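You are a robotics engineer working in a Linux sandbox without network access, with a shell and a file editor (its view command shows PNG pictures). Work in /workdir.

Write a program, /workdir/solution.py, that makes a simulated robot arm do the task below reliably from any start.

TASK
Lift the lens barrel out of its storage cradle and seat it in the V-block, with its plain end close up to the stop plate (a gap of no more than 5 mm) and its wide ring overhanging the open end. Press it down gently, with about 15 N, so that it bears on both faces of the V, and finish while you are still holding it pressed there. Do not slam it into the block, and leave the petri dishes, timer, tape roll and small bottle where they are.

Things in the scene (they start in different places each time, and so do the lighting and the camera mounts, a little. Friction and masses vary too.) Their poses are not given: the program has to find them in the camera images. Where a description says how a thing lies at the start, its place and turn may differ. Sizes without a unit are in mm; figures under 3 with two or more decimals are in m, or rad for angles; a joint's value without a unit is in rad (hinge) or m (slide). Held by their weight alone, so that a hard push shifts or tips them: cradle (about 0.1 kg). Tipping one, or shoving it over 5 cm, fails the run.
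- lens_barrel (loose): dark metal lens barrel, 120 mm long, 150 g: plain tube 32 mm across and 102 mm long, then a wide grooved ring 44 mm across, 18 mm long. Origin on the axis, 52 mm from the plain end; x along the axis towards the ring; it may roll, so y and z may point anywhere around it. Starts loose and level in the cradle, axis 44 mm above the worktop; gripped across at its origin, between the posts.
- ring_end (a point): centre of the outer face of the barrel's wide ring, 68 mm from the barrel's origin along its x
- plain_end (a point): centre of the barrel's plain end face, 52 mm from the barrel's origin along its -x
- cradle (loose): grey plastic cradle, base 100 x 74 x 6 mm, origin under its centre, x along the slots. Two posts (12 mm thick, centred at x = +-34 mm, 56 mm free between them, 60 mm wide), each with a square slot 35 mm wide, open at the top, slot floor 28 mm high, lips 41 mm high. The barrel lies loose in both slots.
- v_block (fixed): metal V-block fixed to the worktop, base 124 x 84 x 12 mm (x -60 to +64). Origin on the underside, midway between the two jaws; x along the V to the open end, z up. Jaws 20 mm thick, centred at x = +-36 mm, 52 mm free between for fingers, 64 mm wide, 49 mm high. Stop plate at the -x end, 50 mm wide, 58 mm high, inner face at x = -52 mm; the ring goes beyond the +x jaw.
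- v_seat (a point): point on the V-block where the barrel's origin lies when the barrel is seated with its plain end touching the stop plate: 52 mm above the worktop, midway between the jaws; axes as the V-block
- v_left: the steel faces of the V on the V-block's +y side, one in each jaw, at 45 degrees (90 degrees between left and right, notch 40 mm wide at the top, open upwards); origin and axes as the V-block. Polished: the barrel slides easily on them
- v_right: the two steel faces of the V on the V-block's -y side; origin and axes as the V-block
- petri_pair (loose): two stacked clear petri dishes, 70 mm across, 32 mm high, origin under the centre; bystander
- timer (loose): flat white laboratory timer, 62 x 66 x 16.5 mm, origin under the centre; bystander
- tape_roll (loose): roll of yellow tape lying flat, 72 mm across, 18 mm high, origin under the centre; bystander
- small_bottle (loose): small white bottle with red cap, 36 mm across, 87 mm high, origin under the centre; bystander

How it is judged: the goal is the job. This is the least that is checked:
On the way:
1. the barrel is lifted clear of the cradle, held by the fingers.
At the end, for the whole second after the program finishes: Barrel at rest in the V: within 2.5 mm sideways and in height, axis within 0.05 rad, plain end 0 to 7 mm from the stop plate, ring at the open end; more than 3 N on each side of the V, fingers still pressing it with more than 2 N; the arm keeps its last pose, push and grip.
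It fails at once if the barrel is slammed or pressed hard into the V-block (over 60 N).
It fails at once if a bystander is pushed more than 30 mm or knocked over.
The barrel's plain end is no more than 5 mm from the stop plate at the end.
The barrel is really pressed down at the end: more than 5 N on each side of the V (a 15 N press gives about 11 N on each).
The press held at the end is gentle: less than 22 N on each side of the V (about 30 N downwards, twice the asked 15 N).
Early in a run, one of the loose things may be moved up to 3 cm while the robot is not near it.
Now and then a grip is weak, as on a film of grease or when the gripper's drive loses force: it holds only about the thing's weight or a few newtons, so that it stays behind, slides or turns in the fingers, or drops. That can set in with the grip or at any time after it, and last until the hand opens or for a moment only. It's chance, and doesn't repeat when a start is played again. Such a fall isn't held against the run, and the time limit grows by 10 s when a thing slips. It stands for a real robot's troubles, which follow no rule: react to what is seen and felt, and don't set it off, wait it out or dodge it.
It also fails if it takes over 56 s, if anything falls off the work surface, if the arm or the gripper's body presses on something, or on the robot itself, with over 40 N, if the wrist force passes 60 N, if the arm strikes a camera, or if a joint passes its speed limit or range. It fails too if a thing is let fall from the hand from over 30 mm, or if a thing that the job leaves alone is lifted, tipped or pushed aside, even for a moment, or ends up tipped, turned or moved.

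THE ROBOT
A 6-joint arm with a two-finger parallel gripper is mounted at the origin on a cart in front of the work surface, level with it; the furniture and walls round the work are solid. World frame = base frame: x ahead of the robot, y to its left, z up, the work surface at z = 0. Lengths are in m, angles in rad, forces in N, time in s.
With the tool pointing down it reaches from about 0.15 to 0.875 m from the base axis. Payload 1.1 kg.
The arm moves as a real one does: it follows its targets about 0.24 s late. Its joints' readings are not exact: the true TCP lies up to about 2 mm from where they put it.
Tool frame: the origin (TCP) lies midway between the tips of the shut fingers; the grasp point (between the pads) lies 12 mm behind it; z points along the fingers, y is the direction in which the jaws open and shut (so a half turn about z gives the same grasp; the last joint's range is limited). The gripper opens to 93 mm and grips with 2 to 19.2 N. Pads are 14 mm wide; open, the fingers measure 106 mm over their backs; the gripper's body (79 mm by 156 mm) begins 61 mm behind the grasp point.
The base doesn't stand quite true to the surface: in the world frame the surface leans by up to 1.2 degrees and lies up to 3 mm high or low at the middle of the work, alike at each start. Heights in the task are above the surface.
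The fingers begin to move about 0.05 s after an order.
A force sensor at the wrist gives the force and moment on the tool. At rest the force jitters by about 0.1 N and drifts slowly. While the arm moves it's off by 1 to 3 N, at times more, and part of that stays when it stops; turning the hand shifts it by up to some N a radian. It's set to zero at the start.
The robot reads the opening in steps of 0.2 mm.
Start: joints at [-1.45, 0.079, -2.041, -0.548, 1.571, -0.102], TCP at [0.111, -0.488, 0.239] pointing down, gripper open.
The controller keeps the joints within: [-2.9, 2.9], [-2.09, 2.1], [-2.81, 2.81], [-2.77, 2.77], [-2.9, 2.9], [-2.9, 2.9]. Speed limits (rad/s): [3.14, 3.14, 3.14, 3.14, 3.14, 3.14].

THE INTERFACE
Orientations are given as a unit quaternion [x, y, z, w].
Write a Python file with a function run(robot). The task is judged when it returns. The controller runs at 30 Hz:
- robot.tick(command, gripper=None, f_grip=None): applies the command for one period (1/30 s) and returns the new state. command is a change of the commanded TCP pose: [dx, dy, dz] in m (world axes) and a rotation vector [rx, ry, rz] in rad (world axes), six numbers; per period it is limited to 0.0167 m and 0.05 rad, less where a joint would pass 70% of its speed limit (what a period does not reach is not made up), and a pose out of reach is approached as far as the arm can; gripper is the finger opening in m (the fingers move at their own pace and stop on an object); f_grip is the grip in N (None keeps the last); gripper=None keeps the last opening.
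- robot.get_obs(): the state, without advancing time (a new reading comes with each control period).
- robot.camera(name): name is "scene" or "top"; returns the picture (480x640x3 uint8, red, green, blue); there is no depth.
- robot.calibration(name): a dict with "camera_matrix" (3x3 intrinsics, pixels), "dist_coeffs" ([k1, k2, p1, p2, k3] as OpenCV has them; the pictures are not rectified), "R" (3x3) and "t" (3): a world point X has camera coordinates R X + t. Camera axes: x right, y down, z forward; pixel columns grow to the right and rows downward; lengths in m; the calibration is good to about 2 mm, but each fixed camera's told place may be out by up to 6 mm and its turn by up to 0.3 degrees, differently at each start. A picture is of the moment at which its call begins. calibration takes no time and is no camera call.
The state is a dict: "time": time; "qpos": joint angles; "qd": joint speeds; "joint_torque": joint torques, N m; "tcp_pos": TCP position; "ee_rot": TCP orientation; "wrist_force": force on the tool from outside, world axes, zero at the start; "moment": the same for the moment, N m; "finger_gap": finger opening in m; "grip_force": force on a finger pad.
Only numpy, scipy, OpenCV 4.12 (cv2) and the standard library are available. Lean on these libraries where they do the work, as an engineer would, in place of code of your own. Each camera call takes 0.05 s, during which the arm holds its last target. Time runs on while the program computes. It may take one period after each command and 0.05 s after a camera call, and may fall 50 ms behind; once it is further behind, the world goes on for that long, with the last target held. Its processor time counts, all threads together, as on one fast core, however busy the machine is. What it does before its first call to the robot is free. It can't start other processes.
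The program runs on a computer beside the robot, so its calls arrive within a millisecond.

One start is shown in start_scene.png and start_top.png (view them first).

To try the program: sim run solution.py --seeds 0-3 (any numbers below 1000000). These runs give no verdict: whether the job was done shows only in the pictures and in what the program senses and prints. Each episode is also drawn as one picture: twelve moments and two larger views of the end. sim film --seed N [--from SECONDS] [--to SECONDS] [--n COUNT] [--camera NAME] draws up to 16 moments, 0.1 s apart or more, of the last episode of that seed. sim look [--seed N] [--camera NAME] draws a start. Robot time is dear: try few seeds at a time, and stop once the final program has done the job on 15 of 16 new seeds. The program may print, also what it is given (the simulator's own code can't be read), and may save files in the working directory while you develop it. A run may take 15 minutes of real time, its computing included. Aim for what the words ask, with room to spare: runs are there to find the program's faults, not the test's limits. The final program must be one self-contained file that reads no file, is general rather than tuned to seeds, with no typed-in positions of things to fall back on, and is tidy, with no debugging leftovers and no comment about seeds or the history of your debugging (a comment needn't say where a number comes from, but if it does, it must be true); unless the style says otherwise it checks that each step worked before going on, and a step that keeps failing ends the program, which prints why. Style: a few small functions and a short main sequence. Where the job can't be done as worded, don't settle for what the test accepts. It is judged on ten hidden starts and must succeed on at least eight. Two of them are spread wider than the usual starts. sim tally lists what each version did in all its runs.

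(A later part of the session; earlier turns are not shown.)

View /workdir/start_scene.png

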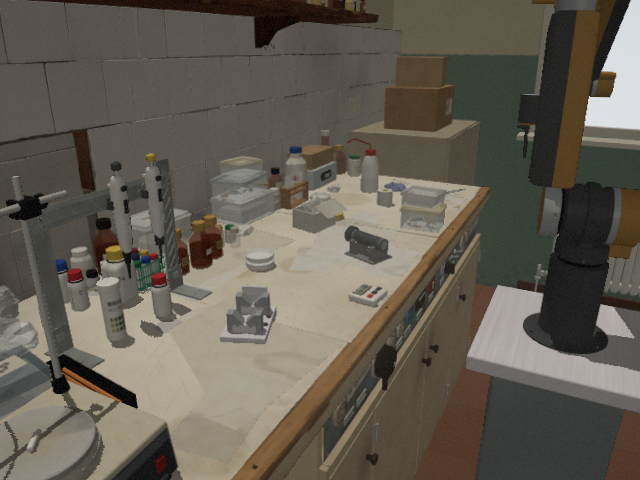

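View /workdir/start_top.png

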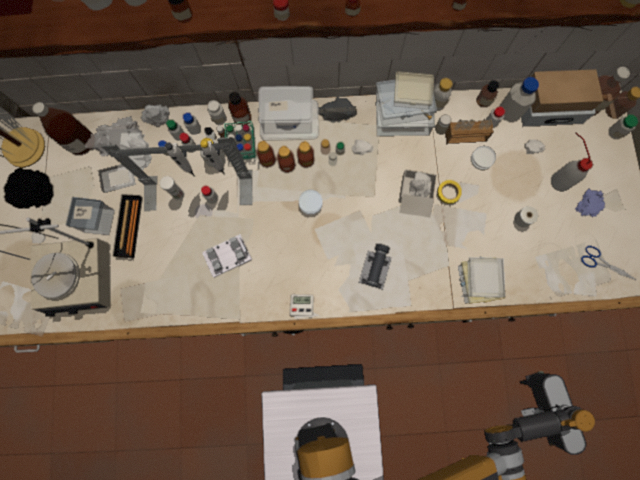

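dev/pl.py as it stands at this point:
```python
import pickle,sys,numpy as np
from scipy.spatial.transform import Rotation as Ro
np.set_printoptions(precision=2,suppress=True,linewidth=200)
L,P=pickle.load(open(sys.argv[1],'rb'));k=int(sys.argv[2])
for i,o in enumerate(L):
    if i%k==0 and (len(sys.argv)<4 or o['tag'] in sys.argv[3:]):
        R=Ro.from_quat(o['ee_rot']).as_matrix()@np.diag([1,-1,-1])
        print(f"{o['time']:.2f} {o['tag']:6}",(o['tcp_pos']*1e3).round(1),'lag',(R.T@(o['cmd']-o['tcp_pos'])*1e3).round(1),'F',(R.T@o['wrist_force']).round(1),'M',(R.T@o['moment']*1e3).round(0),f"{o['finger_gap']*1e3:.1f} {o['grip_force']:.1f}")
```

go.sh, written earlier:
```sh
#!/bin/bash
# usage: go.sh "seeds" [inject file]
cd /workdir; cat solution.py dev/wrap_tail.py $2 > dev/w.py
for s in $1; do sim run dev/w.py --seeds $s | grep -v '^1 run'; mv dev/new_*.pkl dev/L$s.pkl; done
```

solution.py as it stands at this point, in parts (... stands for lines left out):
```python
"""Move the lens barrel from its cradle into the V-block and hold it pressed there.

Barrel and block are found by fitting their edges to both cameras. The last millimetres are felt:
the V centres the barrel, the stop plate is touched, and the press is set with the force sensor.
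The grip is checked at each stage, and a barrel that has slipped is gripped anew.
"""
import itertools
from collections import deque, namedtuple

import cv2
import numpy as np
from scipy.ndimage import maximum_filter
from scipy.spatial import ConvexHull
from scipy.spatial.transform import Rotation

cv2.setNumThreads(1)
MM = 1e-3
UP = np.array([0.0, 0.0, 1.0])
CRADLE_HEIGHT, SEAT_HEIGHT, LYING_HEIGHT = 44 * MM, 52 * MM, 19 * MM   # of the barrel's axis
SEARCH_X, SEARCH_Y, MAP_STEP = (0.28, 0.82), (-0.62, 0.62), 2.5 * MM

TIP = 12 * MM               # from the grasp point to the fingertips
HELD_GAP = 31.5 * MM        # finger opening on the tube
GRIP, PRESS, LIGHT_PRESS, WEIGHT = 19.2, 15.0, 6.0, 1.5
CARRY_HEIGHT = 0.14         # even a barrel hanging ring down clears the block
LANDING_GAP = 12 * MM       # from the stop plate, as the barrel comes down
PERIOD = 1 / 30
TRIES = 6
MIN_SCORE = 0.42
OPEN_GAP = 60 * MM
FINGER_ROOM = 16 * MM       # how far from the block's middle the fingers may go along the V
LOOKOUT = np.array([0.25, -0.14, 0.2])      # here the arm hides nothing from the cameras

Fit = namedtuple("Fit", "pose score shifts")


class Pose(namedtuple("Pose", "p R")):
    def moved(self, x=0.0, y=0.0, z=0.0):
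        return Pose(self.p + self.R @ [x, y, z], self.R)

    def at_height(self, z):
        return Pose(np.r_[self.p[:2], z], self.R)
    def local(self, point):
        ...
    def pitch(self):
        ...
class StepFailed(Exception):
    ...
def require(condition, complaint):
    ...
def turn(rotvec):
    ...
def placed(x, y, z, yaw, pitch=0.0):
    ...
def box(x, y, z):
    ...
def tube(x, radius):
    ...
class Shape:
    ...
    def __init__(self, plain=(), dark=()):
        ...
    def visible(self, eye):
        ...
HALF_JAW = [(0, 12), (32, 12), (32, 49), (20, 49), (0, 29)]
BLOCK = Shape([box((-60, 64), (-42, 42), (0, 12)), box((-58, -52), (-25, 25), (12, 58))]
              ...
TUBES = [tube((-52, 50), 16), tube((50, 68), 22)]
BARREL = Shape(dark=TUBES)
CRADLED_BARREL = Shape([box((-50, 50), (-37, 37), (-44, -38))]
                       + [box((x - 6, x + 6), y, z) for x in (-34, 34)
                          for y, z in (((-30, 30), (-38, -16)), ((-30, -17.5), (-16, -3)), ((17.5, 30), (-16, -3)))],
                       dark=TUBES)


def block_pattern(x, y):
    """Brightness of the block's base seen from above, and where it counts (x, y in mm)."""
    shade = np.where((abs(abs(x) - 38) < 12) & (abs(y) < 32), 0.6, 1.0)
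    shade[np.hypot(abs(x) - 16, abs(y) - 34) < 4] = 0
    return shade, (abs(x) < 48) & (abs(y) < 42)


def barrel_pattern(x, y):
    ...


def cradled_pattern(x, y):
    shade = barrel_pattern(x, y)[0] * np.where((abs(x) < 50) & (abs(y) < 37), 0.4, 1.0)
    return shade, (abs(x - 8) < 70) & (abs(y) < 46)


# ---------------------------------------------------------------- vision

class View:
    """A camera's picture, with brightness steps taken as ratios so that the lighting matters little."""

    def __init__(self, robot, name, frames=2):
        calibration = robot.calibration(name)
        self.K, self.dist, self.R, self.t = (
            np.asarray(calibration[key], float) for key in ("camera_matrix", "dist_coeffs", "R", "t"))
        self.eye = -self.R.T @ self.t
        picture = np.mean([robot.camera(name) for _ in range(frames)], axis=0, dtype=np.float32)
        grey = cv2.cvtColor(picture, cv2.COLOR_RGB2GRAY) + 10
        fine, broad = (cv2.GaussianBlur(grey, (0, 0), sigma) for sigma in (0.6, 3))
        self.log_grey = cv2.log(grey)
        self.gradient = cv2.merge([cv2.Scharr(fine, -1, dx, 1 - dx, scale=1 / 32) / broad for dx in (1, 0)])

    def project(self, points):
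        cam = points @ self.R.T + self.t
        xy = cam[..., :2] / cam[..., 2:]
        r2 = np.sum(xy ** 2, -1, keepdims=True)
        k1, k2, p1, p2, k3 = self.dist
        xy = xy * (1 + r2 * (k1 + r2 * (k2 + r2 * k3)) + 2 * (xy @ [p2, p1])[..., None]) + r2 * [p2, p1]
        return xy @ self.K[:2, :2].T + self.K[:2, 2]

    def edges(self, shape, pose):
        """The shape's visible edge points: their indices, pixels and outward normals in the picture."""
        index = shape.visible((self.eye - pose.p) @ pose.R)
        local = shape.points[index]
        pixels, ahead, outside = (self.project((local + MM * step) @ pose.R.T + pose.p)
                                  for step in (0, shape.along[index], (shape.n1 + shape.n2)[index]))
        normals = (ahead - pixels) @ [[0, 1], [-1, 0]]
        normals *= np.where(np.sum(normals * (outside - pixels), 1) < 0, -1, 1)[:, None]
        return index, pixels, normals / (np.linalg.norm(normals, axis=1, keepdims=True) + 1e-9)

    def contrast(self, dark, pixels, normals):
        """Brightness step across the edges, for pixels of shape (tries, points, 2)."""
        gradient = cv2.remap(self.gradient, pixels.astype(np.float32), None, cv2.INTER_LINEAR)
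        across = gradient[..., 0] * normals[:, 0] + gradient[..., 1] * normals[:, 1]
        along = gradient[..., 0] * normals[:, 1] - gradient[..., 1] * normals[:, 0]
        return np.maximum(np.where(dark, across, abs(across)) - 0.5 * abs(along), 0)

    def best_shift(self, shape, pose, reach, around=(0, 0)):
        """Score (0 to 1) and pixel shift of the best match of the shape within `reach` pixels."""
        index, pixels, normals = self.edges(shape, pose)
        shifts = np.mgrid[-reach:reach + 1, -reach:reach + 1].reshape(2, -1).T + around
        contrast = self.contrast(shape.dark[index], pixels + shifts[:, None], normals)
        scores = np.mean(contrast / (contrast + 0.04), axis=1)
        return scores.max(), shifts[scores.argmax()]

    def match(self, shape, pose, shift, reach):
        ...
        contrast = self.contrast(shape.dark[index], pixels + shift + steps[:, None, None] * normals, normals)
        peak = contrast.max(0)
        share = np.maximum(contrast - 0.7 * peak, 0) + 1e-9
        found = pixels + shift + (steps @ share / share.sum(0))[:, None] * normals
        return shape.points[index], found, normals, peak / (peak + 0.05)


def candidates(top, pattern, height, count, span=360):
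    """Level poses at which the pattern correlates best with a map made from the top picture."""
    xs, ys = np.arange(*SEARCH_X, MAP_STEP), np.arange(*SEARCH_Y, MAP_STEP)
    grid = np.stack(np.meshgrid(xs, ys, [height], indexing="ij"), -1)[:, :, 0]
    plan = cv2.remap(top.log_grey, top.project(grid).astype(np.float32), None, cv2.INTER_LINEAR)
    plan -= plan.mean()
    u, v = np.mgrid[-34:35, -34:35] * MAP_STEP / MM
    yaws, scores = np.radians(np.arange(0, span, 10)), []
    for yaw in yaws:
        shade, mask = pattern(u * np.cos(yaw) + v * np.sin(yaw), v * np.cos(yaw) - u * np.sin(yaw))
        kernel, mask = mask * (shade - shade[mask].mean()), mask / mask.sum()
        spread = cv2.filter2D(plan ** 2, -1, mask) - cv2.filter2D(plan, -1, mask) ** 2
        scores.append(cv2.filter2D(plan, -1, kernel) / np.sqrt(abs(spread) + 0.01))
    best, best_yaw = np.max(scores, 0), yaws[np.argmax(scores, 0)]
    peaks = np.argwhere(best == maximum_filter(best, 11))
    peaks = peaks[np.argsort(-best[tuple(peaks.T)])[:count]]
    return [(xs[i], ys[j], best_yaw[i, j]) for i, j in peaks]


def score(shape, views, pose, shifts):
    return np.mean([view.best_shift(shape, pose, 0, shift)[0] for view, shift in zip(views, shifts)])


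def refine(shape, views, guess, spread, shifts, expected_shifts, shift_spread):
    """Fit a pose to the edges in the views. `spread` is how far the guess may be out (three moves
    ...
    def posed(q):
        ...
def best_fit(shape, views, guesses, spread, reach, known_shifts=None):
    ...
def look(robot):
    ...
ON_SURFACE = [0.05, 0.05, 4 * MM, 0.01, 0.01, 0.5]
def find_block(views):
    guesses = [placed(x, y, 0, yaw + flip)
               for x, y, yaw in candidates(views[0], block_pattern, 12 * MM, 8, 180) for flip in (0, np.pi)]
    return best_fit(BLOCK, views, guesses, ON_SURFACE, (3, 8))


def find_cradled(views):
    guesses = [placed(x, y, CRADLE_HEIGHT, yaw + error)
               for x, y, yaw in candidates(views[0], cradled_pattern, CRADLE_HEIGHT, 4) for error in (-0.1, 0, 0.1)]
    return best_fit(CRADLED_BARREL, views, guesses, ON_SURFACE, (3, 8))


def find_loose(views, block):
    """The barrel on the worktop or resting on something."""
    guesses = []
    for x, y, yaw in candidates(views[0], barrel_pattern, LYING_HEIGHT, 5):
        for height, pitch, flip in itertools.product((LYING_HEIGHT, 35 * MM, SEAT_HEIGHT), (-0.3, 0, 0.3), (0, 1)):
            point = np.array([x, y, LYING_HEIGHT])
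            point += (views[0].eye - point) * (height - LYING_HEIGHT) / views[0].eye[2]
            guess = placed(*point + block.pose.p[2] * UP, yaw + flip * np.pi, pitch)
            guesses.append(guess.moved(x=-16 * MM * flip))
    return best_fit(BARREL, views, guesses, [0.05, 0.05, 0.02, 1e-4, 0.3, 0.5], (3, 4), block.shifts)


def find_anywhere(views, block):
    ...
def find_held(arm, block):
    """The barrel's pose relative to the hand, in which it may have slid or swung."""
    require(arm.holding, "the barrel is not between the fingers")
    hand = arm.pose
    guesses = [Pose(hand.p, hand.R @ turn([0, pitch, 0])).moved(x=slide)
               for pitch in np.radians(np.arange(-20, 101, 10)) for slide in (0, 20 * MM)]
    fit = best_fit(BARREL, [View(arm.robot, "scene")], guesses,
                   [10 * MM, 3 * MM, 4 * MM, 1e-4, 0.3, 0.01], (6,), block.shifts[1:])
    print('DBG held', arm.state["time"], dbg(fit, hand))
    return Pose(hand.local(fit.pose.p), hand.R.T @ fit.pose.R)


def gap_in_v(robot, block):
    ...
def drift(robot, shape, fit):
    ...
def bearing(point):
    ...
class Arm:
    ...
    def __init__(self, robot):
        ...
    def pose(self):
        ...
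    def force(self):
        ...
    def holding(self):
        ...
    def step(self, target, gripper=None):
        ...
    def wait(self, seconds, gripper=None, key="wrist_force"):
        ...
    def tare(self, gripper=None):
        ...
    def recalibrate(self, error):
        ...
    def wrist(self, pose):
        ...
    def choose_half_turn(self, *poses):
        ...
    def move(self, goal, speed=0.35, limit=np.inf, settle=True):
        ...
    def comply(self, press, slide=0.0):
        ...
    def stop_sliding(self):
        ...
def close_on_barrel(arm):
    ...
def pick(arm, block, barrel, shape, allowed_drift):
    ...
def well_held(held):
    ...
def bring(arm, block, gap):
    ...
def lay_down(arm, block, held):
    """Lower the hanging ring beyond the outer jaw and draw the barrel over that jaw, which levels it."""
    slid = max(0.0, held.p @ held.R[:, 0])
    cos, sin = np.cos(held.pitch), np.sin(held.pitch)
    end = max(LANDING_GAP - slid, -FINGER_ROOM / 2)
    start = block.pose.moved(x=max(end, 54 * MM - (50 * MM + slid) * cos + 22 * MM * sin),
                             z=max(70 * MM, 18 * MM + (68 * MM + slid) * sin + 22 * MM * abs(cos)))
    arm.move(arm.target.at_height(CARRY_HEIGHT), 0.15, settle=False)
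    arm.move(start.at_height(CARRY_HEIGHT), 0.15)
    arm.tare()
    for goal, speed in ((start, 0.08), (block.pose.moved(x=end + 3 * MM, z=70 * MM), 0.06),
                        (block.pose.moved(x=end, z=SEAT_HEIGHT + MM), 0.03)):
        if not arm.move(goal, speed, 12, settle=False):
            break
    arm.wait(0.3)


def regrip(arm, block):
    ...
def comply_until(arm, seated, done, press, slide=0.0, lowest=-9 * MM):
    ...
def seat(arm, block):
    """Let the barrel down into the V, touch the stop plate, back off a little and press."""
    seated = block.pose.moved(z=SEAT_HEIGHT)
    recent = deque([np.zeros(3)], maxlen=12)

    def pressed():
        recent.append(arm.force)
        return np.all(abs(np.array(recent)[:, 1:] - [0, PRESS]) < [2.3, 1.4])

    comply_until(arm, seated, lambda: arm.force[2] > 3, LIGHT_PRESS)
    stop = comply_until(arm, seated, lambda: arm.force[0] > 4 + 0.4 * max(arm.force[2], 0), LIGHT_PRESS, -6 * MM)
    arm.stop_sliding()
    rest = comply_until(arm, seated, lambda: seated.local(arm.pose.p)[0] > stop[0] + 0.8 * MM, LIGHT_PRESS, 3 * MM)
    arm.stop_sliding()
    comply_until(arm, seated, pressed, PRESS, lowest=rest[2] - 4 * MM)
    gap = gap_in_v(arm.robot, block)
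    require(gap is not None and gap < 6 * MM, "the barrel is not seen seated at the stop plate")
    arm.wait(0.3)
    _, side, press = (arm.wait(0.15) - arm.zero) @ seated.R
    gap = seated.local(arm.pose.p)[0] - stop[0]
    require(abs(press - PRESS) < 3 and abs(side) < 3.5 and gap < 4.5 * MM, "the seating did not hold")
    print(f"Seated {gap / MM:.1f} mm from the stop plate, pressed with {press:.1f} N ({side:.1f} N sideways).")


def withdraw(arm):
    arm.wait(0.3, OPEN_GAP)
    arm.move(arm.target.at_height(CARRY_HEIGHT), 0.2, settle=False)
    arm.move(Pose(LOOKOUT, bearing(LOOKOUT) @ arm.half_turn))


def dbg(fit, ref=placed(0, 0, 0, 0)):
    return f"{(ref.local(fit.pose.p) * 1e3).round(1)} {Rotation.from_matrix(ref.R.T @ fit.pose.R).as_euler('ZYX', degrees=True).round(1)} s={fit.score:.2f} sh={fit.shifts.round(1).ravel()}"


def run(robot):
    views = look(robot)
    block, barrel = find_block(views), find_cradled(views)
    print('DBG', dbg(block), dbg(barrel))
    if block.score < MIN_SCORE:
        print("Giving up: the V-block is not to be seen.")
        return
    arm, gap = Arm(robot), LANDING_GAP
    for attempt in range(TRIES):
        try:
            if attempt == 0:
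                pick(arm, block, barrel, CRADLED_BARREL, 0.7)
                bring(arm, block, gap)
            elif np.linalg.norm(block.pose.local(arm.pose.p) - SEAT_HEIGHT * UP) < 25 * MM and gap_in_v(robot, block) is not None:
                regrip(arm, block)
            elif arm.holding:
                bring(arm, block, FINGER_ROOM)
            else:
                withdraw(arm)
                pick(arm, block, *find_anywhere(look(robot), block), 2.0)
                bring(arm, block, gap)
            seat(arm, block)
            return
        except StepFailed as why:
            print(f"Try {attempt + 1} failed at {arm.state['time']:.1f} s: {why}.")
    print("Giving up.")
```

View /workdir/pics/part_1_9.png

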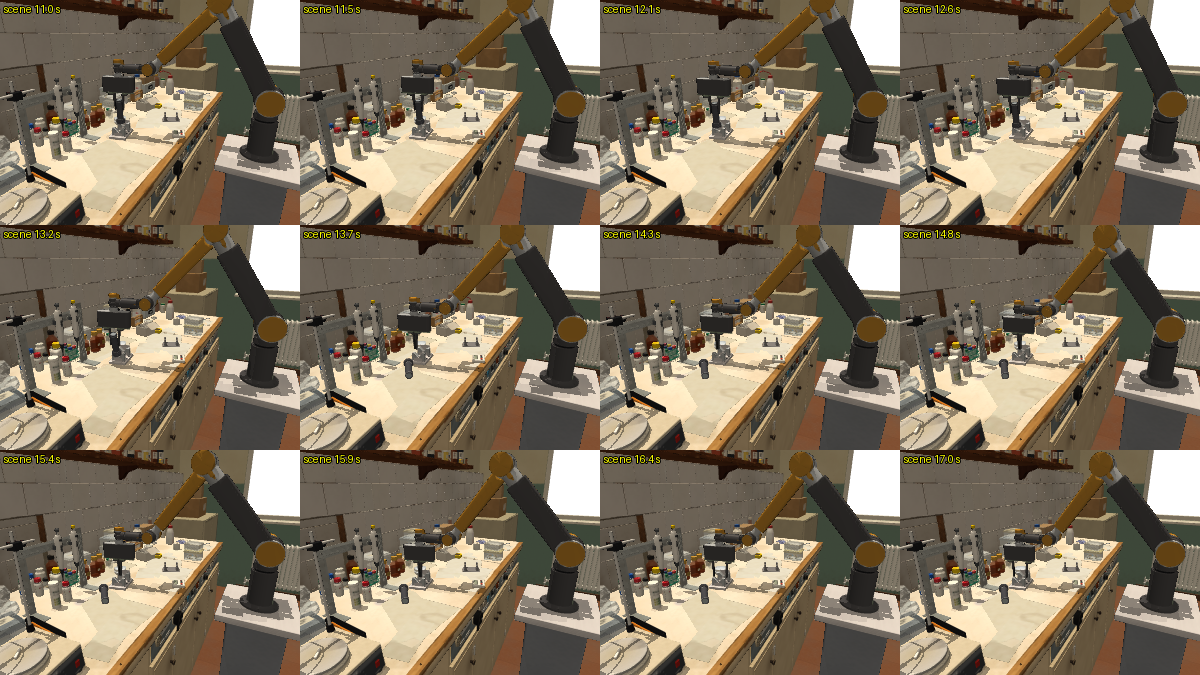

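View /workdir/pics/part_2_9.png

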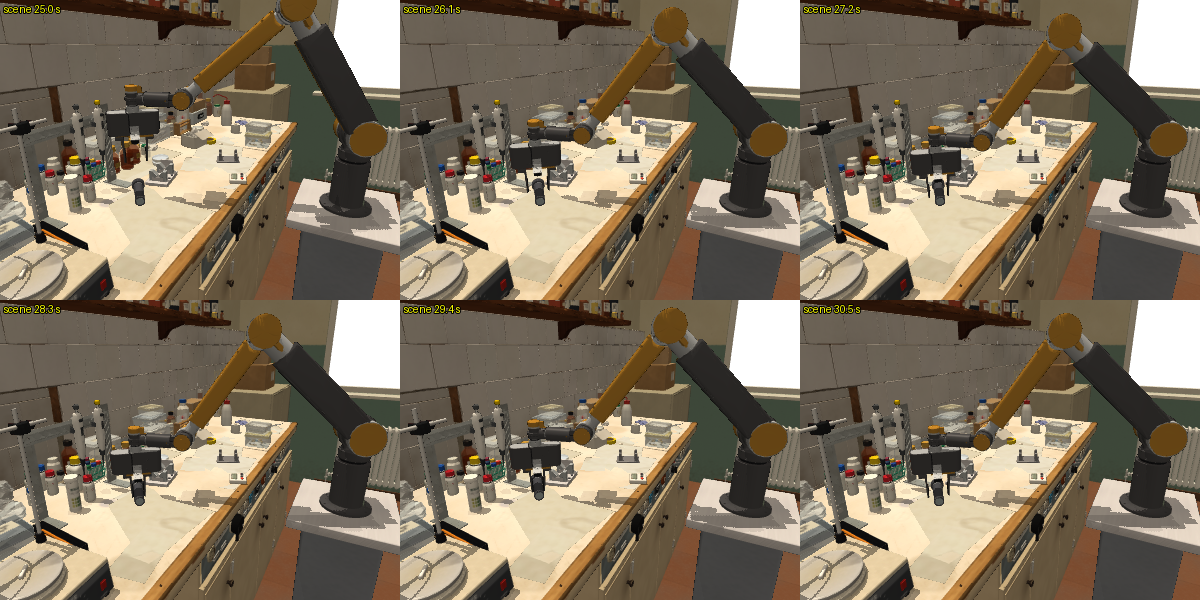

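```bash
cd /workdir; python3 - <<'E'
s=open('solution.py').read()
a=s.index('    hand = arm.pose\n    guesses');b=s.index('    return Pose(hand.local(fit.pose.p)')
s=s[:a]+'''    hand, views, shifts = arm.pose, [View(arm.robot, "scene")], block.shifts[1:]
    level = best_fit(BARREL, views, [hand], [6 * MM, 3 * MM, 3 * MM, 1e-4, 0.02, 0.01], (4,), shifts)
    guesses = [Pose(hand.p, hand.R @ turn([0, pitch, 0])).moved(x=slide)
               for pitch in np.radians(np.arange(-20, 101, 10)) for slide in (0, 20 * MM)]
    slipped = best_fit(BARREL, views, guesses, [10 * MM, 3 * MM, 4 * MM, 1e-4, 0.3, 0.01], (6,), shifts)
    fit = slipped if slipped.score > level.score + 0.1 else level
    print('DBG held', arm.state["time"], dbg(level, hand), '|', dbg(slipped, hand))
'''+s[b:]
s=s.replace('''        if not arm.move(goal, speed, 12, settle=False):
            break
''','''        require(arm.holding, "the barrel fell out of the fingers")
        if not arm.move(goal, speed, 12, settle=False):
            break
''')
s=s.replace('''    require(gap is not None and gap < 6 * MM, "the barrel is not seen seated at the stop plate")''','''    require(gap is None or gap < 5 * MM, "the camera shows the barrel short of the stop plate")''')
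a=s.index('def withdraw');b=s.index('def dbg')
s=s[:a]+'''def recover(arm, block):
    """Get the barrel back into the hand at the V, from wherever a failed step has left it."""
    at_seat = np.linalg.norm(block.pose.moved(z=SEAT_HEIGHT).local(arm.pose.p)) < 25 * MM
    if at_seat and gap_in_v(arm.robot, block) is not None:
        regrip(arm, block)
    elif arm.holding:
        bring(arm, block, FINGER_ROOM)
    else:
        arm.wait(0.3, OPEN_GAP)
        arm.move(arm.target.at_height(CARRY_HEIGHT), 0.2, settle=False)
        arm.move(Pose(LOOKOUT, bearing(LOOKOUT) @ arm.half_turn))
        pick(arm, block, *find_anywhere(look(arm.robot), block), allowed_drift=2.0)
        bring(arm, block, LANDING_GAP)


'''+s[b:]
a=s.index('def run(')
s=s[:a]+'''def run(robot):
    views = look(robot)
    block, barrel = find_block(views), find_cradled(views)
    print('DBG', dbg(block), dbg(barrel))
    if block.score < MIN_SCORE:
        print("Giving up: the V-block is not to be seen.")
        return
    arm = Arm(robot)
    for attempt in range(1, TRIES + 1):
        try:
            if attempt == 1:
                pick(arm, block, barrel, CRADLED_BARREL, allowed_drift=0.7)
                bring(arm, block, LANDING_GAP)
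            else:
                recover(arm, block)
            seat(arm, block)
            return
        except StepFailed as why:
            print(f"Try {attempt} failed at {arm.state['time']:.1f} s: {why}.")
    print(f"Giving up after {TRIES} tries.")
'''
s=s.replace("TRIES = 6","TRIES = 5")
open('solution.py','w').write(s)
E
cat > dev/inj_press.py <<'E'
def _inject(s,names,g,f):
    m=s.mem
    if 'seat' in names and 't' not in m: m['t']=s.o['time']+DELAY
    if 't' in m and s.o['time']>m['t'] and not m.get('over'):
        if g is not None and g>.04: m['over']=1
        else: return g,max(4,19.2-40*(s.o['time']-m['t']))
    return g,f
DELAY=5.5
E
cat > dev/inj_stop.py <<'E'
_b=bring;_n=[0]
def bring(arm,block,gap):
    _n[0]+=1;_b(arm,block,-3*MM if _n[0]==1 else gap)
E
dev/go.sh 9 dev/inj_carry.py; dev/go.sh 10 dev/inj_press.py; dev/go.sh 11 dev/inj_stop.py
```

```text
seed 9: ran (45.68 s, 2.42 s of it while the program computed)
  peaks (forces smoothed over 0.04 s; joint_speed as a share of its limit): {'wrist_N': 13.47, 'joint_speed': 0.41}
  printed:
    DBG [627.7  85.6  -3.1] [102.7  -0.2   0.3] s=0.57 sh=[-0.7 -1.1  1.2  2.3] [ 475.6 -210.5   40. ] [21.8 -0.2  0.2] s=0.67 sh=[-1.2 -1.6  1.5  1.4]
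    DBG drift [0.27170066 0.0205499 ]
    DBG close 7.35 [0. 0. 0.] 0.03149 19.199976325035095
    DBG held 8.25 [-2.1 -2.1  2.2] [0.1 0.  0. ] s=0.81 sh=[1.2 2.2] | [-1.9 -1.9  2.4] [0.1 0.  0. ] s=0.82 sh=[1.3 2.2]
    DBG held 11.0167 [13.2 -2.8 -5.8] [-0.1 -0.6  0. ] s=0.20 sh=[1.  2.5] | [-2.9  3.1 -5.8] [-1.1 80.8 -1.1] s=0.66 sh=[1.3 2.2]
    The barrel has slipped in the fingers; laying it into the V.
    Try 1 failed at 15.1 s: the barrel fell out of the fingers.
    DBG in v [19.5 -0.6  0.5] [6.8 0.  0. ] s=0.44 sh=[1.  2.1]
    DBG in v [ 6.1  0.7 -0.6] [-0.7  3.8 -0. ] s=0.38 sh=[1.4 2.5]
    Try 2 failed at 15.7 s: the barrel does not lie in the V.
    DBG in v [ 5.3  0.7 -0.6] [-0.7  4.  -0. ] s=0.37 sh=[1.4 2.5]
    DBG anywhere 0.6721444172752025 [604.6 244.9  35.7] [-50.2   0.   -0.3] s=0.37 sh=[ 0.3 -0.5  0.5  3. ] [607.4 243.8  15.8] [-51.   -2.3   0. ] s=0.87 sh=[-1.  -1.6  1.5  2.3]
    DBG drift [0.0418563  0.03539526]
    DBG close 27.7 [0. 0. 0.] 0.03149 12.640920728445053
    DBG held 28.6 [-3.4  0.5 -0.1] [-0.5 -0.6  0. ] s=0.58 sh=[1.2 2.3] | [-16.4   1.1  -2.3] [-0.  11.3 -0. ] s=0.64 sh=[1.2 2.4]
    DBG held 33.3 [-4.8 -1.1 -1.2] [ 0.3 -1.3 -0. ] s=0.79 sh=[1.1 2.3] | [-5.9 -1.9 -2.3] [ 0.5 -2.2 -0. ] s=0.79 sh=[1.1 2.3]
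    DBG held 34.5667 [-4.1 -0.2 -1.5] [ 0.4 -1.  -0. ] s=0.78 sh=[1.2 2.3] | [-6.6 -1.4 -3. ] [ 0.6 -1.5 -0.1] s=0.78 sh=[1.1 2.3]
    DBG comply 36.9 [11.7  0.   3.5] [0.6 3.5 4.2]
    DBG comply 39.0 [3.9 0.8 2.7] [7.4 0.3 8.4]
    DBG comply 40.0 [4.7 0.8 2.7] [-1.4 -2.6  6.5]
    DBG comply 43.8 [5.3 0.8 2.6] [-0.8  1.2 13.6]
    DBG in v [ 0.9 -0.3  0.1] [ 0.9 -0.6 -0. ] s=0.74 sh=[1.1 2.3]
    Seated 1.4 mm from the stop plate, pressed with 13.9 N (1.1 N sideways).
seed 9 drawn, picture: /workdir/pics/film_24_9.png
seed 10: ran (30.73 s, 0.77 s of it while the program computed)
  peaks (forces smoothed over 0.04 s; joint_speed as a share of its limit): {'wrist_N': 13.99, 'joint_speed': 0.21}
  printed:
    DBG [506.3 152.2  -1.8] [73.6 -0.1  0.2] s=0.53 sh=[-0.6  0.7 -0.1  0.9] [ 463.8 -338.1   40.9] [-9.3 -0.2  0.2] s=0.63 sh=[-1.2  0.1  0.6  0.4]
    DBG drift [0.00732968 0.02465415]
    DBG close 6.7 [0. 0. 0.] 0.03149 19.19972687959671
    DBG held 7.6 [-1.2 -1.9  1.2] [-0.1  0.3 -0. ] s=0.74 sh=[-0.   0.8] | [-0.3 -2.5  1. ] [-0.1  0.5 -0. ] s=0.74 sh=[0.1 0.8]
    DBG held 11.1667 [-2.9 -2.6  1.3] [0.2 0.6 0. ] s=0.73 sh=[-0.1  0.8] | [-3.  -2.7  1.2] [ 0.1  0.5 -0. ] s=0.73 sh=[-0.2  0.8]
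    DBG held 12.4333 [-4.1 -1.8 -0. ] [0.2 0.5 0. ] s=0.72 sh=[-0.1  0.8] | [-4.6 -2.3 -0.4] [ 0.1  0.6 -0. ] s=0.72 sh=[-0.1  0.8]
    DBG comply 15.3667 [12.1 -0.7 -0.5] [-0.2 -2.5  3.5]
    DBG comply 17.8 [-0.2 -2.  -1.9] [ 6.2 -3.9  2.2]
    DBG comply 19.2 [ 0.7 -2.  -1.8] [-1.2 -1.   3.5]
    Try 1 failed at 20.5 s: the barrel slides in the fingers.
    DBG in v [-0.1 -0.2  0. ] [ 0.7 -0.2 -0. ] s=0.62 sh=[-0.1  0.8]
    DBG in v [-0.3 -0.2  0.1] [ 0.8 -0.  -0. ] s=0.62 sh=[-0.1  0.8]
    DBG close 24.4 [ 1.8 -0.5 -0. ] 0.03149 19.200367033481598
    DBG comply 24.5667 [-0.1 -2.   0.6] [ 0.1 -0.2  3.2]
    DBG comply 25.3667 [-1.4 -2.1  0.5] [ 6.4 -0.1  4.6]
    DBG comply 26.3667 [-0.6 -2.1  0.4] [-2.  -0.4  7.6]
    DBG comply 28.9 [-0.3 -2.1  0.4] [-1.6  1.7 13.8]
    DBG in v [-0.2 -0.1 -0.1] [ 0.5 -0.3 -0. ] s=0.64 sh=[-0.1  0.9]
    Seated 1.1 mm from the stop plate, pressed with 14.0 N (1.5 N sideways).
seed 10 drawn, picture: /workdir/pics/film_25_10.png
seed 11: ran (2.5 s, 1.0 s of it while the program computed)
  peaks (forces smoothed over 0.04 s; joint_speed as a share of its limit): {'wrist_N': 0.02, 'joint_speed': 0.0}
  printed:
    DBG [785.9 285.7   7.4] [ 1.495e+02 -2.000e-01 -1.000e-01] s=0.35 sh=[-1.7  2.2 -0.6 -4.5] [ 574.7 -190.9   41.9] [-33.1  -0.1   0. ] s=0.64 sh=[ 0.7  0.6 -0.7  0.6]
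    Giving up: the V-block is not to be seen.
```

```bash
cd /workdir; python3 dev/pl.py dev/L9.pkl 1 close_on_barrel pick | awk '$1>27.2 && $1<28.1'; cat > dev/tc.py <<'E'
import sys,pickle,os;sys.path.insert(0,'.');sys.path.insert(0,'dev')
from solution import *
class F:
    def __init__(s,C,ims):s.C=C;s.ims=ims;s.i=0
    def calibration(s,n):return s.C[n]
    def camera(s,n):s.i+=1;return s.ims[s.i%2]
def load(sd):
    if os.path.exists(f'dev/s{sd}.pkl'):
        d=pickle.load(open(f'dev/s{sd}.pkl','rb'));C={n:d[n][0] for n in d};I=[d['top'][1],d['scene'][1]]
    else:
        L,(P,C)=pickle.load(open(f'dev/L{sd}.pkl','rb'));I=[[p[2] for p in P[k:k+2]] for k in(0,2)]
    return [View(F(C,I[0]),'top'),View(F(C,I[1]),'scene')],I
if __name__=='__main__':
  for sd in sys.argv[1:]:
    V,I=load(sd);b=find_block(V)
    c=np.array(candidates(V[0],block_pattern,.012,40,180));d=np.hypot(*(c[:,:2]-b.pose.p[:2]).T)
    print(sd,dbg(b),'rank',d.argmin(),d.min().round(3))
  print(c[:14].round(3))
  cv2.imwrite('dev/o.png',cv2.resize(np.hstack([I[0][0][100:380,100:500],I[1][0][150:430,50:450]])[...,::-1],None,fx=2.2,fy=2.2))
E
python3 dev/tc.py 0 1 2 3 4 5 6 7 8 9 10 11
```

View /workdir/dev/o.png

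```text
27.23 close_on_barrel [607.7 243.3   4.2] lag [-0.2  0.1 -0.4] F [-0.   0.  -0.1] M [ 8. 13.  3.] 36.4 0.0
27.27 close_on_barrel [607.7 243.2   4.2] lag [-0.2  0.1 -0.4] F [-0.3 -0.4 -0.1] M [-3. 11.  2.] 35.2 0.0
27.30 close_on_barrel [607.7 243.2   4.2] lag [-0.2  0.1 -0.4] F [-0.2 -0.1  0.1] M [ 9. 16.  1.] 34.3 0.0
27.33 close_on_barrel [607.7 243.2   4.2] lag [-0.2  0.1 -0.4] F [-0.3 -0.3 -0.1] M [-4. 15.  2.] 33.4 0.0
27.37 close_on_barrel [607.7 243.2   4.2] lag [-0.2  0.1 -0.4] F [ 0.5  0.6 -0.6] M [261. -47.  -1.] 31.5 12.7
27.40 close_on_barrel [607.7 243.2   4.2] lag [-0.2  0.1 -0.4] F [-0.2  0.1 -0.3] M [ 3. 51.  8.] 31.5 19.2
27.43 close_on_barrel [607.7 243.3   4.2] lag [-0.2  0.1 -0.4] F [-0.5  0.1 -0.2] M [12. 38.  3.] 31.5 19.2
27.47 close_on_barrel [607.7 243.2   4.2] lag [-0.2  0.1 -0.4] F [ 0.   0.2 -0.2] M [14. 37.  1.] 31.5 19.2
27.50 close_on_barrel [607.7 243.2   4.2] lag [-0.2  0.1 -0.4] F [-0.4  0.1 -0.4] M [17. 41.  2.] 31.5 19.2
27.53 close_on_barrel [607.7 243.2   4.2] lag [-0.2  0.1 -0.4] F [-0.3 -0.  -0.3] M [10. 42.  2.] 31.5 19.2
27.57 close_on_barrel [607.7 243.2   4.2] lag [-0.2  0.1 -0.4] F [-0.2 -0.1 -0.3] M [ 8. 41.  2.] 31.5 16.9
27.60 close_on_barrel [607.7 243.2   4.2] lag [-0.2  0.1 -0.4] F [-0.2  0.  -0.1] M [ 6. 41.  8.] 31.5 13.6
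27.63 close_on_barrel [607.7 243.3   4.2] lag [-0.2  0.1 -0.4] F [-0.4 -0.  -0.3] M [ 9. 39.  6.] 31.5 12.8
27.67 close_on_barrel [607.7 243.2   4.2] lag [-0.2  0.1 -0.4] F [-0.5  0.  -0.3] M [19. 46.  3.] 31.5 12.7
27.70 close_on_barrel [607.7 243.2   4.2] lag [-0.2  0.1 -0.4] F [-0.2 -0.2 -0.2] M [ 0. 32.  4.] 31.5 12.6
27.73 pick   [607.7 243.3   4.2] lag [-0.2  0.1 -0.2] F [-0.3  0.1 -0.2] M [11. 40.  4.] 31.5 12.6
27.77 pick   [607.7 243.2   4.2] lag [-0.2  0.1  0.6] F [-0.3  0.3 -0.4] M [11. 33.  1.] 31.5 12.6
27.80 pick   [607.7 243.3   4.2] lag [-0.2  0.1  1.7] F [-0.3 -0.1 -0.2] M [ 6. 41. 10.] 31.5 12.6
27.83 pick   [607.7 243.2   4.2] lag [-0.2  0.1  3.1] F [-0.1 -0.2 -0.3] M [10. 40.  9.] 31.5 12.6
27.87 pick   [607.7 243.3   4.2] lag [-0.2  0.1  4.8] F [-0.4  0.2 -0.5] M [14. 40.  7.] 31.5 12.6
27.90 pick   [607.7 243.2   4.2] lag [-0.2  0.1  6.6] F [-0.2  0.2 -0.3] M [65. 21.  6.] 31.5 12.6
27.93 pick   [607.5 243.2   4.2] lag [-0.1  0.3  8.6] F [-0.  -0.1 -1. ] M [47.  3.  1.] 31.5 12.6
27.97 pick   [607.3 243.1   4.5] lag [-0.   0.5 10.3] F [-0.4 -0.4 -1.4] M [-1. 16.  4.] 31.5 12.6
28.00 pick   [607.3 243.1   5.3] lag [-0.1  0.5 11.4] F [-0.3 -0.5 -1.8] M [-20.  22.  -1.] 31.5 12.6
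28.03 pick   [607.4 243.2   6.6] lag [-0.2  0.4 12. ] F [-0.5 -0.3 -1.9] M [-19.  18.   4.] 31.5 12.6
28.07 pick   [607.5 243.1   8.1] lag [-0.3  0.3 12.2] F [-0.5 -0.3 -2.6] M [-3. 49.  7.] 31.5 19.2
0 [534.1 274.9  -3.7] [67.4  0.2  0.1] s=0.56 sh=[-1.6 -1.6  1.6  1.5] rank 0 0.006
1 [414.  267.   -1.1] [110.8  -0.6   0.3] s=0.59 sh=[-0.1  1.5 -0.6  1.4] rank 0 0.003
2 [508.7 213.5  -5.5] [71. -0. -0.] s=0.52 sh=[-0.3 -1.1  0.3  2.9] rank 1 0.014
3 [600.5  85.9  -1.4] [ 1.1e+02 -1.0e-01  2.0e-01] s=0.61 sh=[ 0.8  1.4 -1.1  1.2] rank 0 0.003
4 [432.7 194.4  -1.5] [93.6 -0.2  0.2] s=0.59 sh=[-1.   2.3 -1.1  0.6] rank 0 0.006
5 [632.8 192.7  -3.2] [79.7  0.1  0.2] s=0.60 sh=[-0.6  2.4 -1.3  0.9] rank 0 0.008
6 [480.7 286.4  -1.8] [84.2 -0.   0.1] s=0.54 sh=[-0.3  2.  -0.8  0.4] rank 2 0.008
7 [416.6 327.1  -4.5] [77.  -0.   0.2] s=0.62 sh=[-0.9 -0.2  0.5  1.8] rank 0 0.001
8 [506.2 306.4  -2.4] [ 1.03e+02 -1.00e-01  0.00e+00] s=0.57 sh=[-0.8  1.9 -0.7  0.4] rank 0 0.006
9 [627.7  85.6  -3.1] [102.7  -0.2   0.3] s=0.57 sh=[-0.7 -1.1  1.2  2.3] rank 0 0.007
10 [506.3 152.2  -1.8] [73.6 -0.1  0.2] s=0.53 sh=[-0.6  0.7 -0.1  0.9] rank 0 0.003
11 [785.9 285.7   7.4] [ 1.495e+02 -2.000e-01 -1.000e-01] s=0.35 sh=[-1.7  2.2 -0.6 -4.5] rank 6 0.011
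[[ 0.728  0.34   1.92 ]
 [ 0.76   0.525  2.967]
 [ 0.773  0.377  2.618]
 [ 0.818  0.32   1.571]
 [ 0.705  0.315  2.618]
 [ 0.428  0.05   0.349]
 [ 0.775  0.282  2.618]
 [ 0.753  0.435  1.396]
 [ 0.818 -0.048  1.571]
 [ 0.723  0.435  1.92 ]
 [ 0.51   0.127  1.222]
 [ 0.57   0.112  1.92 ]
 [ 0.588  0.127  2.443]
 [ 0.805  0.157  1.92 ]]
```

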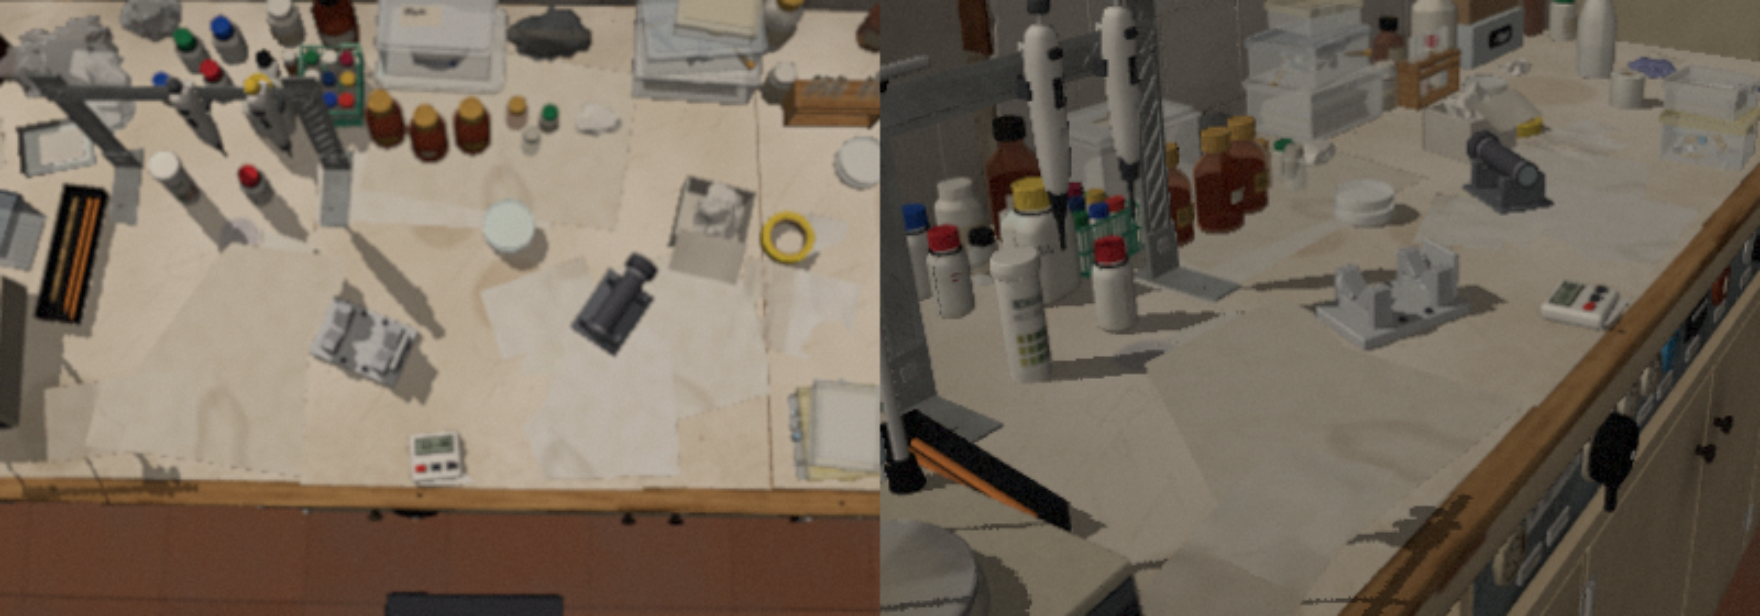

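```bash
cd /workdir; cp solution.py dev/v_patterns.py; python3 - <<'E'
s=open('solution.py').read()
a=s.index('def block_pattern');b=s.index('# ---------------------------------------------------------------- vision')
s=s[:a]+s[b:]
a=s.index('def candidates');b=s.index('def score(')
s=s[:a]+'''def candidates(top, shape, height, count):
    """Level poses, at the given height, at which the shape's edges best match the top picture."""
    xs, ys = np.arange(*SEARCH_X, MAP_STEP), np.arange(*SEARCH_Y, MAP_STEP)
    margin, turns = round(80 * MM / MAP_STEP), 48

    @cache
    def plan_gradient(z):
        grid = np.stack(np.meshgrid(xs, ys, [z], indexing="ij"), -1)[:, :, 0]
        return gradient_of(cv2.remap(top.grey, top.project(grid).astype(np.float32), None, cv2.INTER_LINEAR))

    @cache
    def edge_map(z, direction, dark):
        angle = 2 * np.pi * direction / turns
        contrast = contrast_across(plan_gradient(z), np.float32([np.sin(angle), np.cos(angle)]), dark)
        return np.pad(cv2.GaussianBlur(contrast / (contrast + 0.04), (3, 3), 0), margin)

    index = shape.visible(10 * UP)[::2]
    layers = height + 12 * MM * np.round(shape.points[index, 2] / (12 * MM))
    normals = outward(shape.along[index, :2], (shape.n1 + shape.n2)[index, :2])
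    directions = np.round(np.arctan2(normals[:, 1], normals[:, 0]) / (np.pi / 2)).astype(int) * turns // 4
    scores = np.zeros((turns, len(xs), len(ys)), np.float32)
    for k in range(turns):
        cells = margin + np.round(shape.points[index] @ turn(2 * np.pi * k / turns * UP).T / MAP_STEP).astype(int)
        for (i, j, _), z, direction, dark in zip(cells, layers, directions + k, shape.dark[index]):
            scores[k] += edge_map(z, direction % (turns if dark else turns // 2), dark)[i:i + len(xs), j:j + len(ys)]
    best = scores.max(0)
    peaks = np.argwhere(best == maximum_filter(best, 7))
    peaks = peaks[np.argsort(-best[tuple(peaks.T)])[:count]]
    print('DBG peaks', (best[tuple(peaks.T)] / len(index)).round(2)[:5]) if VERB else 0
    return [(xs[i], ys[j], 2 * np.pi * scores[:, i, j].argmax() / turns) for i, j in peaks]


'''+s[b:]
s=s.replace('''class View:''','''VERB = False  # DBG
def gradient_of(grey):
    """Brightness steps along the columns and the rows, as ratios so that the lighting matters little."""
    fine, broad = (cv2.GaussianBlur(grey, (0, 0), sigma) for sigma in (0.6, 3))
    return cv2.merge([cv2.Scharr(fine, -1, dx, 1 - dx, scale=1 / 32) / (broad + 10) for dx in (1, 0)])


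def contrast_across(gradient, normals, dark):
    """The step across edges with these outward normals; a dark part must be darker inside."""
    across = gradient[..., 0] * normals[..., 0] + gradient[..., 1] * normals[..., 1]
    along = gradient[..., 0] * normals[..., 1] - gradient[..., 1] * normals[..., 0]
    return np.maximum(np.where(dark, across, abs(across)) - 0.5 * abs(along), 0)


def outward(tangents, outside):
    """Unit normals to 2-D tangents, on the side of `outside`."""
    normals = tangents @ [[0, 1], [-1, 0]]
    normals *= np.where(np.sum(normals * outside, 1) < 0, -1, 1)[:, None]
    return normals / (np.linalg.norm(normals, axis=1, keepdims=True) + 1e-9)


class View:''')
a=s.index('        grey = cv2.cvtColor');b=s.index('    def project')
s=s[:a]+'''        self.grey = cv2.cvtColor(picture, cv2.COLOR_RGB2GRAY)
        self.gradient = gradient_of(self.grey)

'''+s[b:]
a=s.index('        normals = (ahead - pixels)');b=s.index('    def best_shift')
s=s[:a]+'''        return index, pixels, outward(ahead - pixels, outside - pixels)

    def contrast(self, dark, pixels, normals):
        gradient = cv2.remap(self.gradient, pixels.astype(np.float32), None, cv2.INTER_LINEAR)
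        return contrast_across(gradient, normals, dark)

'''+s[b:]
s=s.replace('''"""A camera's picture, with brightness steps taken as ratios so that the lighting matters little."""''','''"""A camera's picture with its calibration."""''')
s=s.replace("block_pattern, 12 * MM, 8, 180","BLOCK, 0, 8").replace("cradled_pattern, CRADLE_HEIGHT","CRADLED_BARREL, CRADLE_HEIGHT").replace("barrel_pattern, LYING","BARREL, LYING")
s=s.replace("namedtuple\n\nimport cv2","namedtuple\nfrom functools import cache\n\nimport cv2").replace("0.62), 2.5 * MM","0.62), 3 * MM")
open('solution.py','w').write(s)
t=open('dev/tc.py').read()
t=t[:t.index("if __name__")]+'''if __name__=='__main__':
  import solution as S,time
  for sd in sys.argv[1:]:
    V,I=load(sd)
    for f,sh,h in((find_block,BLOCK,0),(find_cradled,CRADLED_BARREL,.044)):
      t=time.process_time();b=f(V);t=time.process_time()-t;S.VERB=True
      c=np.array(candidates(V[0],sh,h,40));d=np.hypot(*(c[:,:2]-b.pose.p[:2]).T);S.VERB=False
      k=np.argmax(d<.02);print('   ',sd,dbg(b),'rank',k,d[k].round(3),np.degrees(c[k,2]).round(),round(t,2))
'''
open('dev/tc.py','w').write(t)
E
OMP_NUM_THREADS=1 python3 dev/tc.py 0 1 2 3 4 5 6 7 8 9 10 11 | paste - -
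```

```text
DBG peaks [0.52 0.51 0.51 0.5  0.47]	    0 [534.  274.9  -3.7] [67.4  0.2  0.1] s=0.56 sh=[-1.6 -1.5  1.6  1.4] rank 4 0.006 68.0 0.63
DBG peaks [0.55 0.51 0.51 0.49 0.49]	    0 [ 604.2 -177.9   39. ] [ 5.1 -0.1  0.2] s=0.64 sh=[-1.7 -1.4  1.7  1.5] rank 0 0.006 7.0 0.98
DBG peaks [0.52 0.52 0.49 0.45 0.44]	    1 [414.  267.1  -1. ] [110.8  -0.6   0.3] s=0.59 sh=[-0.1  1.5 -0.6  1.3] rank 2 0.005 112.0 0.66
DBG peaks [0.54 0.48 0.48 0.47 0.43]	    1 [ 567.5 -199.3   39. ] [20.  -0.2  0.2] s=0.68 sh=[-0.9  1.  -0.7  0.8] rank 0 0.003 22.0 0.83
DBG peaks [0.54 0.53 0.53 0.52 0.52]	    2 [590.7 547.1  -3. ] [38.  -0.1  0.3] s=0.37 sh=[ 0.2 -1.6  0.7  1.6] rank 0 0.004 38.0 0.63
DBG peaks [0.56 0.51 0.5  0.49 0.49]	    2 [ 617.  -162.8   37.2] [-21.9  -0.1   0.2] s=0.65 sh=[-0.3 -1.   0.9  3. ] rank 0 0.002 338.0 0.82
DBG peaks [0.52 0.51 0.5  0.48 0.47]	    3 [600.1  86.3  -1.2] [ 1.102e+02 -1.000e-01  1.000e-01] s=0.61 sh=[ 0.9  1.3 -1.   1.2] rank 5 0.003 112.0 0.71
DBG peaks [0.6  0.49 0.49 0.47 0.45]	    3 [ 510.7 -110.8   41.7] [10.7  0.1 -0.2] s=0.67 sh=[-0.3  1.1 -0.9  0.1] rank 0 0.003 7.0 0.99
DBG peaks [0.53 0.53 0.52 0.49 0.47]	    4 [432.7 194.3  -1.5] [93.6 -0.2  0.2] s=0.59 sh=[-0.9  2.3 -1.1  0.6] rank 6 0.007 90.0 0.67
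DBG peaks [0.54 0.49 0.48 0.48 0.46]	    4 [ 470.3 -225.6   41.6] [17.6  0.1  0.2] s=0.66 sh=[-1.1  2.2 -1.  -0.8] rank 0 0.009 15.0 0.94
DBG peaks [0.54 0.52 0.5  0.49 0.47]	    5 [632.3 192.9  -3.1] [79.7  0.1  0.2] s=0.60 sh=[-0.6  2.5 -1.4  0.9] rank 7 0.008 82.0 0.65
DBG peaks [0.56 0.49 0.48 0.48 0.47]	    5 [ 462.8 -301.    42.5] [-39.8  -0.1   0. ] s=0.66 sh=[-0.2  1.7 -1.  -0.3] rank 0 0.01 322.0 0.97
DBG peaks [0.5  0.49 0.46 0.45 0.45]	    6 [760.5 530.9  -4.9] [ 1.338e+02 -5.000e-01 -1.000e-01] s=0.37 sh=[ 0.6 -1.1  1.1  2. ] rank 6 0.007 135.0 0.71
DBG peaks [0.5  0.47 0.47 0.46 0.46]	    6 [ 563.6 -202.7   42.9] [14.1  0.   0.1] s=0.64 sh=[-0.3  1.1 -1.   0.1] rank 0 0.005 15.0 0.92
DBG peaks [0.53 0.52 0.49 0.48 0.48]	    7 [416.6 327.1  -4.5] [77.  -0.   0.2] s=0.62 sh=[-0.9 -0.3  0.5  1.8] rank 2 0.002 75.0 1.07
DBG peaks [0.56 0.49 0.48 0.48 0.48]	    7 [ 546.6 -254.3   40.1] [6.5 0.  0.1] s=0.63 sh=[-0.8 -1.2  1.3  1.5] rank 0 0.005 7.0 1.19
DBG peaks [0.54 0.52 0.51 0.5  0.49]	    8 [742.1 504.5  -3.9] [ 1.365e+02 -0.000e+00  1.000e-01] s=0.35 sh=[ 1.3 -1.2 -0.1  1.8] rank 7 0.005 135.0 0.9
DBG peaks [0.57 0.5  0.49 0.47 0.45]	    8 [ 517.2 -328.9   42.9] [-23.3  -0.2   0.2] s=0.63 sh=[-0.2  0.8 -0.4 -0.6] rank 0 0.007 338.0 1.05
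DBG peaks [0.53 0.52 0.51 0.49 0.49]	    9 [754.5 510.1  -5. ] [ 1.375e+02 -1.000e-01  1.000e-01] s=0.36 sh=[-0.5 -2.6  1.3  2.4] rank 6 0.011 135.0 0.69
DBG peaks [0.55 0.49 0.49 0.49 0.47]	    9 [ 475.6 -210.6   39.9] [21.5 -0.2  0.2] s=0.68 sh=[-1.2 -1.5  1.5  1.4] rank 0 0.005 22.0 0.73
DBG peaks [0.45 0.45 0.44 0.43 0.41]	    10 [506.1 152.4  -1.7] [73.7 -0.1  0.2] s=0.53 sh=[-0.6  0.8 -0.1  0.9] rank 3 0.004 75.0 0.63
DBG peaks [0.53 0.47 0.45 0.45 0.44]	    10 [ 464.  -338.6   40.8] [-9.2 -0.2  0.2] s=0.63 sh=[-1.4  0.1  0.6  0.4] rank 0 0.004 352.0 0.8
DBG peaks [0.53 0.51 0.51 0.5  0.49]	    11 [729.5 504.4  -6.1] [ 1.338e+02 -3.000e-01  1.000e-01] s=0.36 sh=[ 1.1 -0.7  0.7  2.1] rank 7 0.006 135.0 0.57
DBG peaks [0.5  0.48 0.47 0.47 0.47]	    11 [ 574.8 -191.1   41.9] [-33.1  -0.1   0. ] s=0.64 sh=[ 0.7  0.7 -0.7  0.6] rank 0 0.004 322.0 0.86
```

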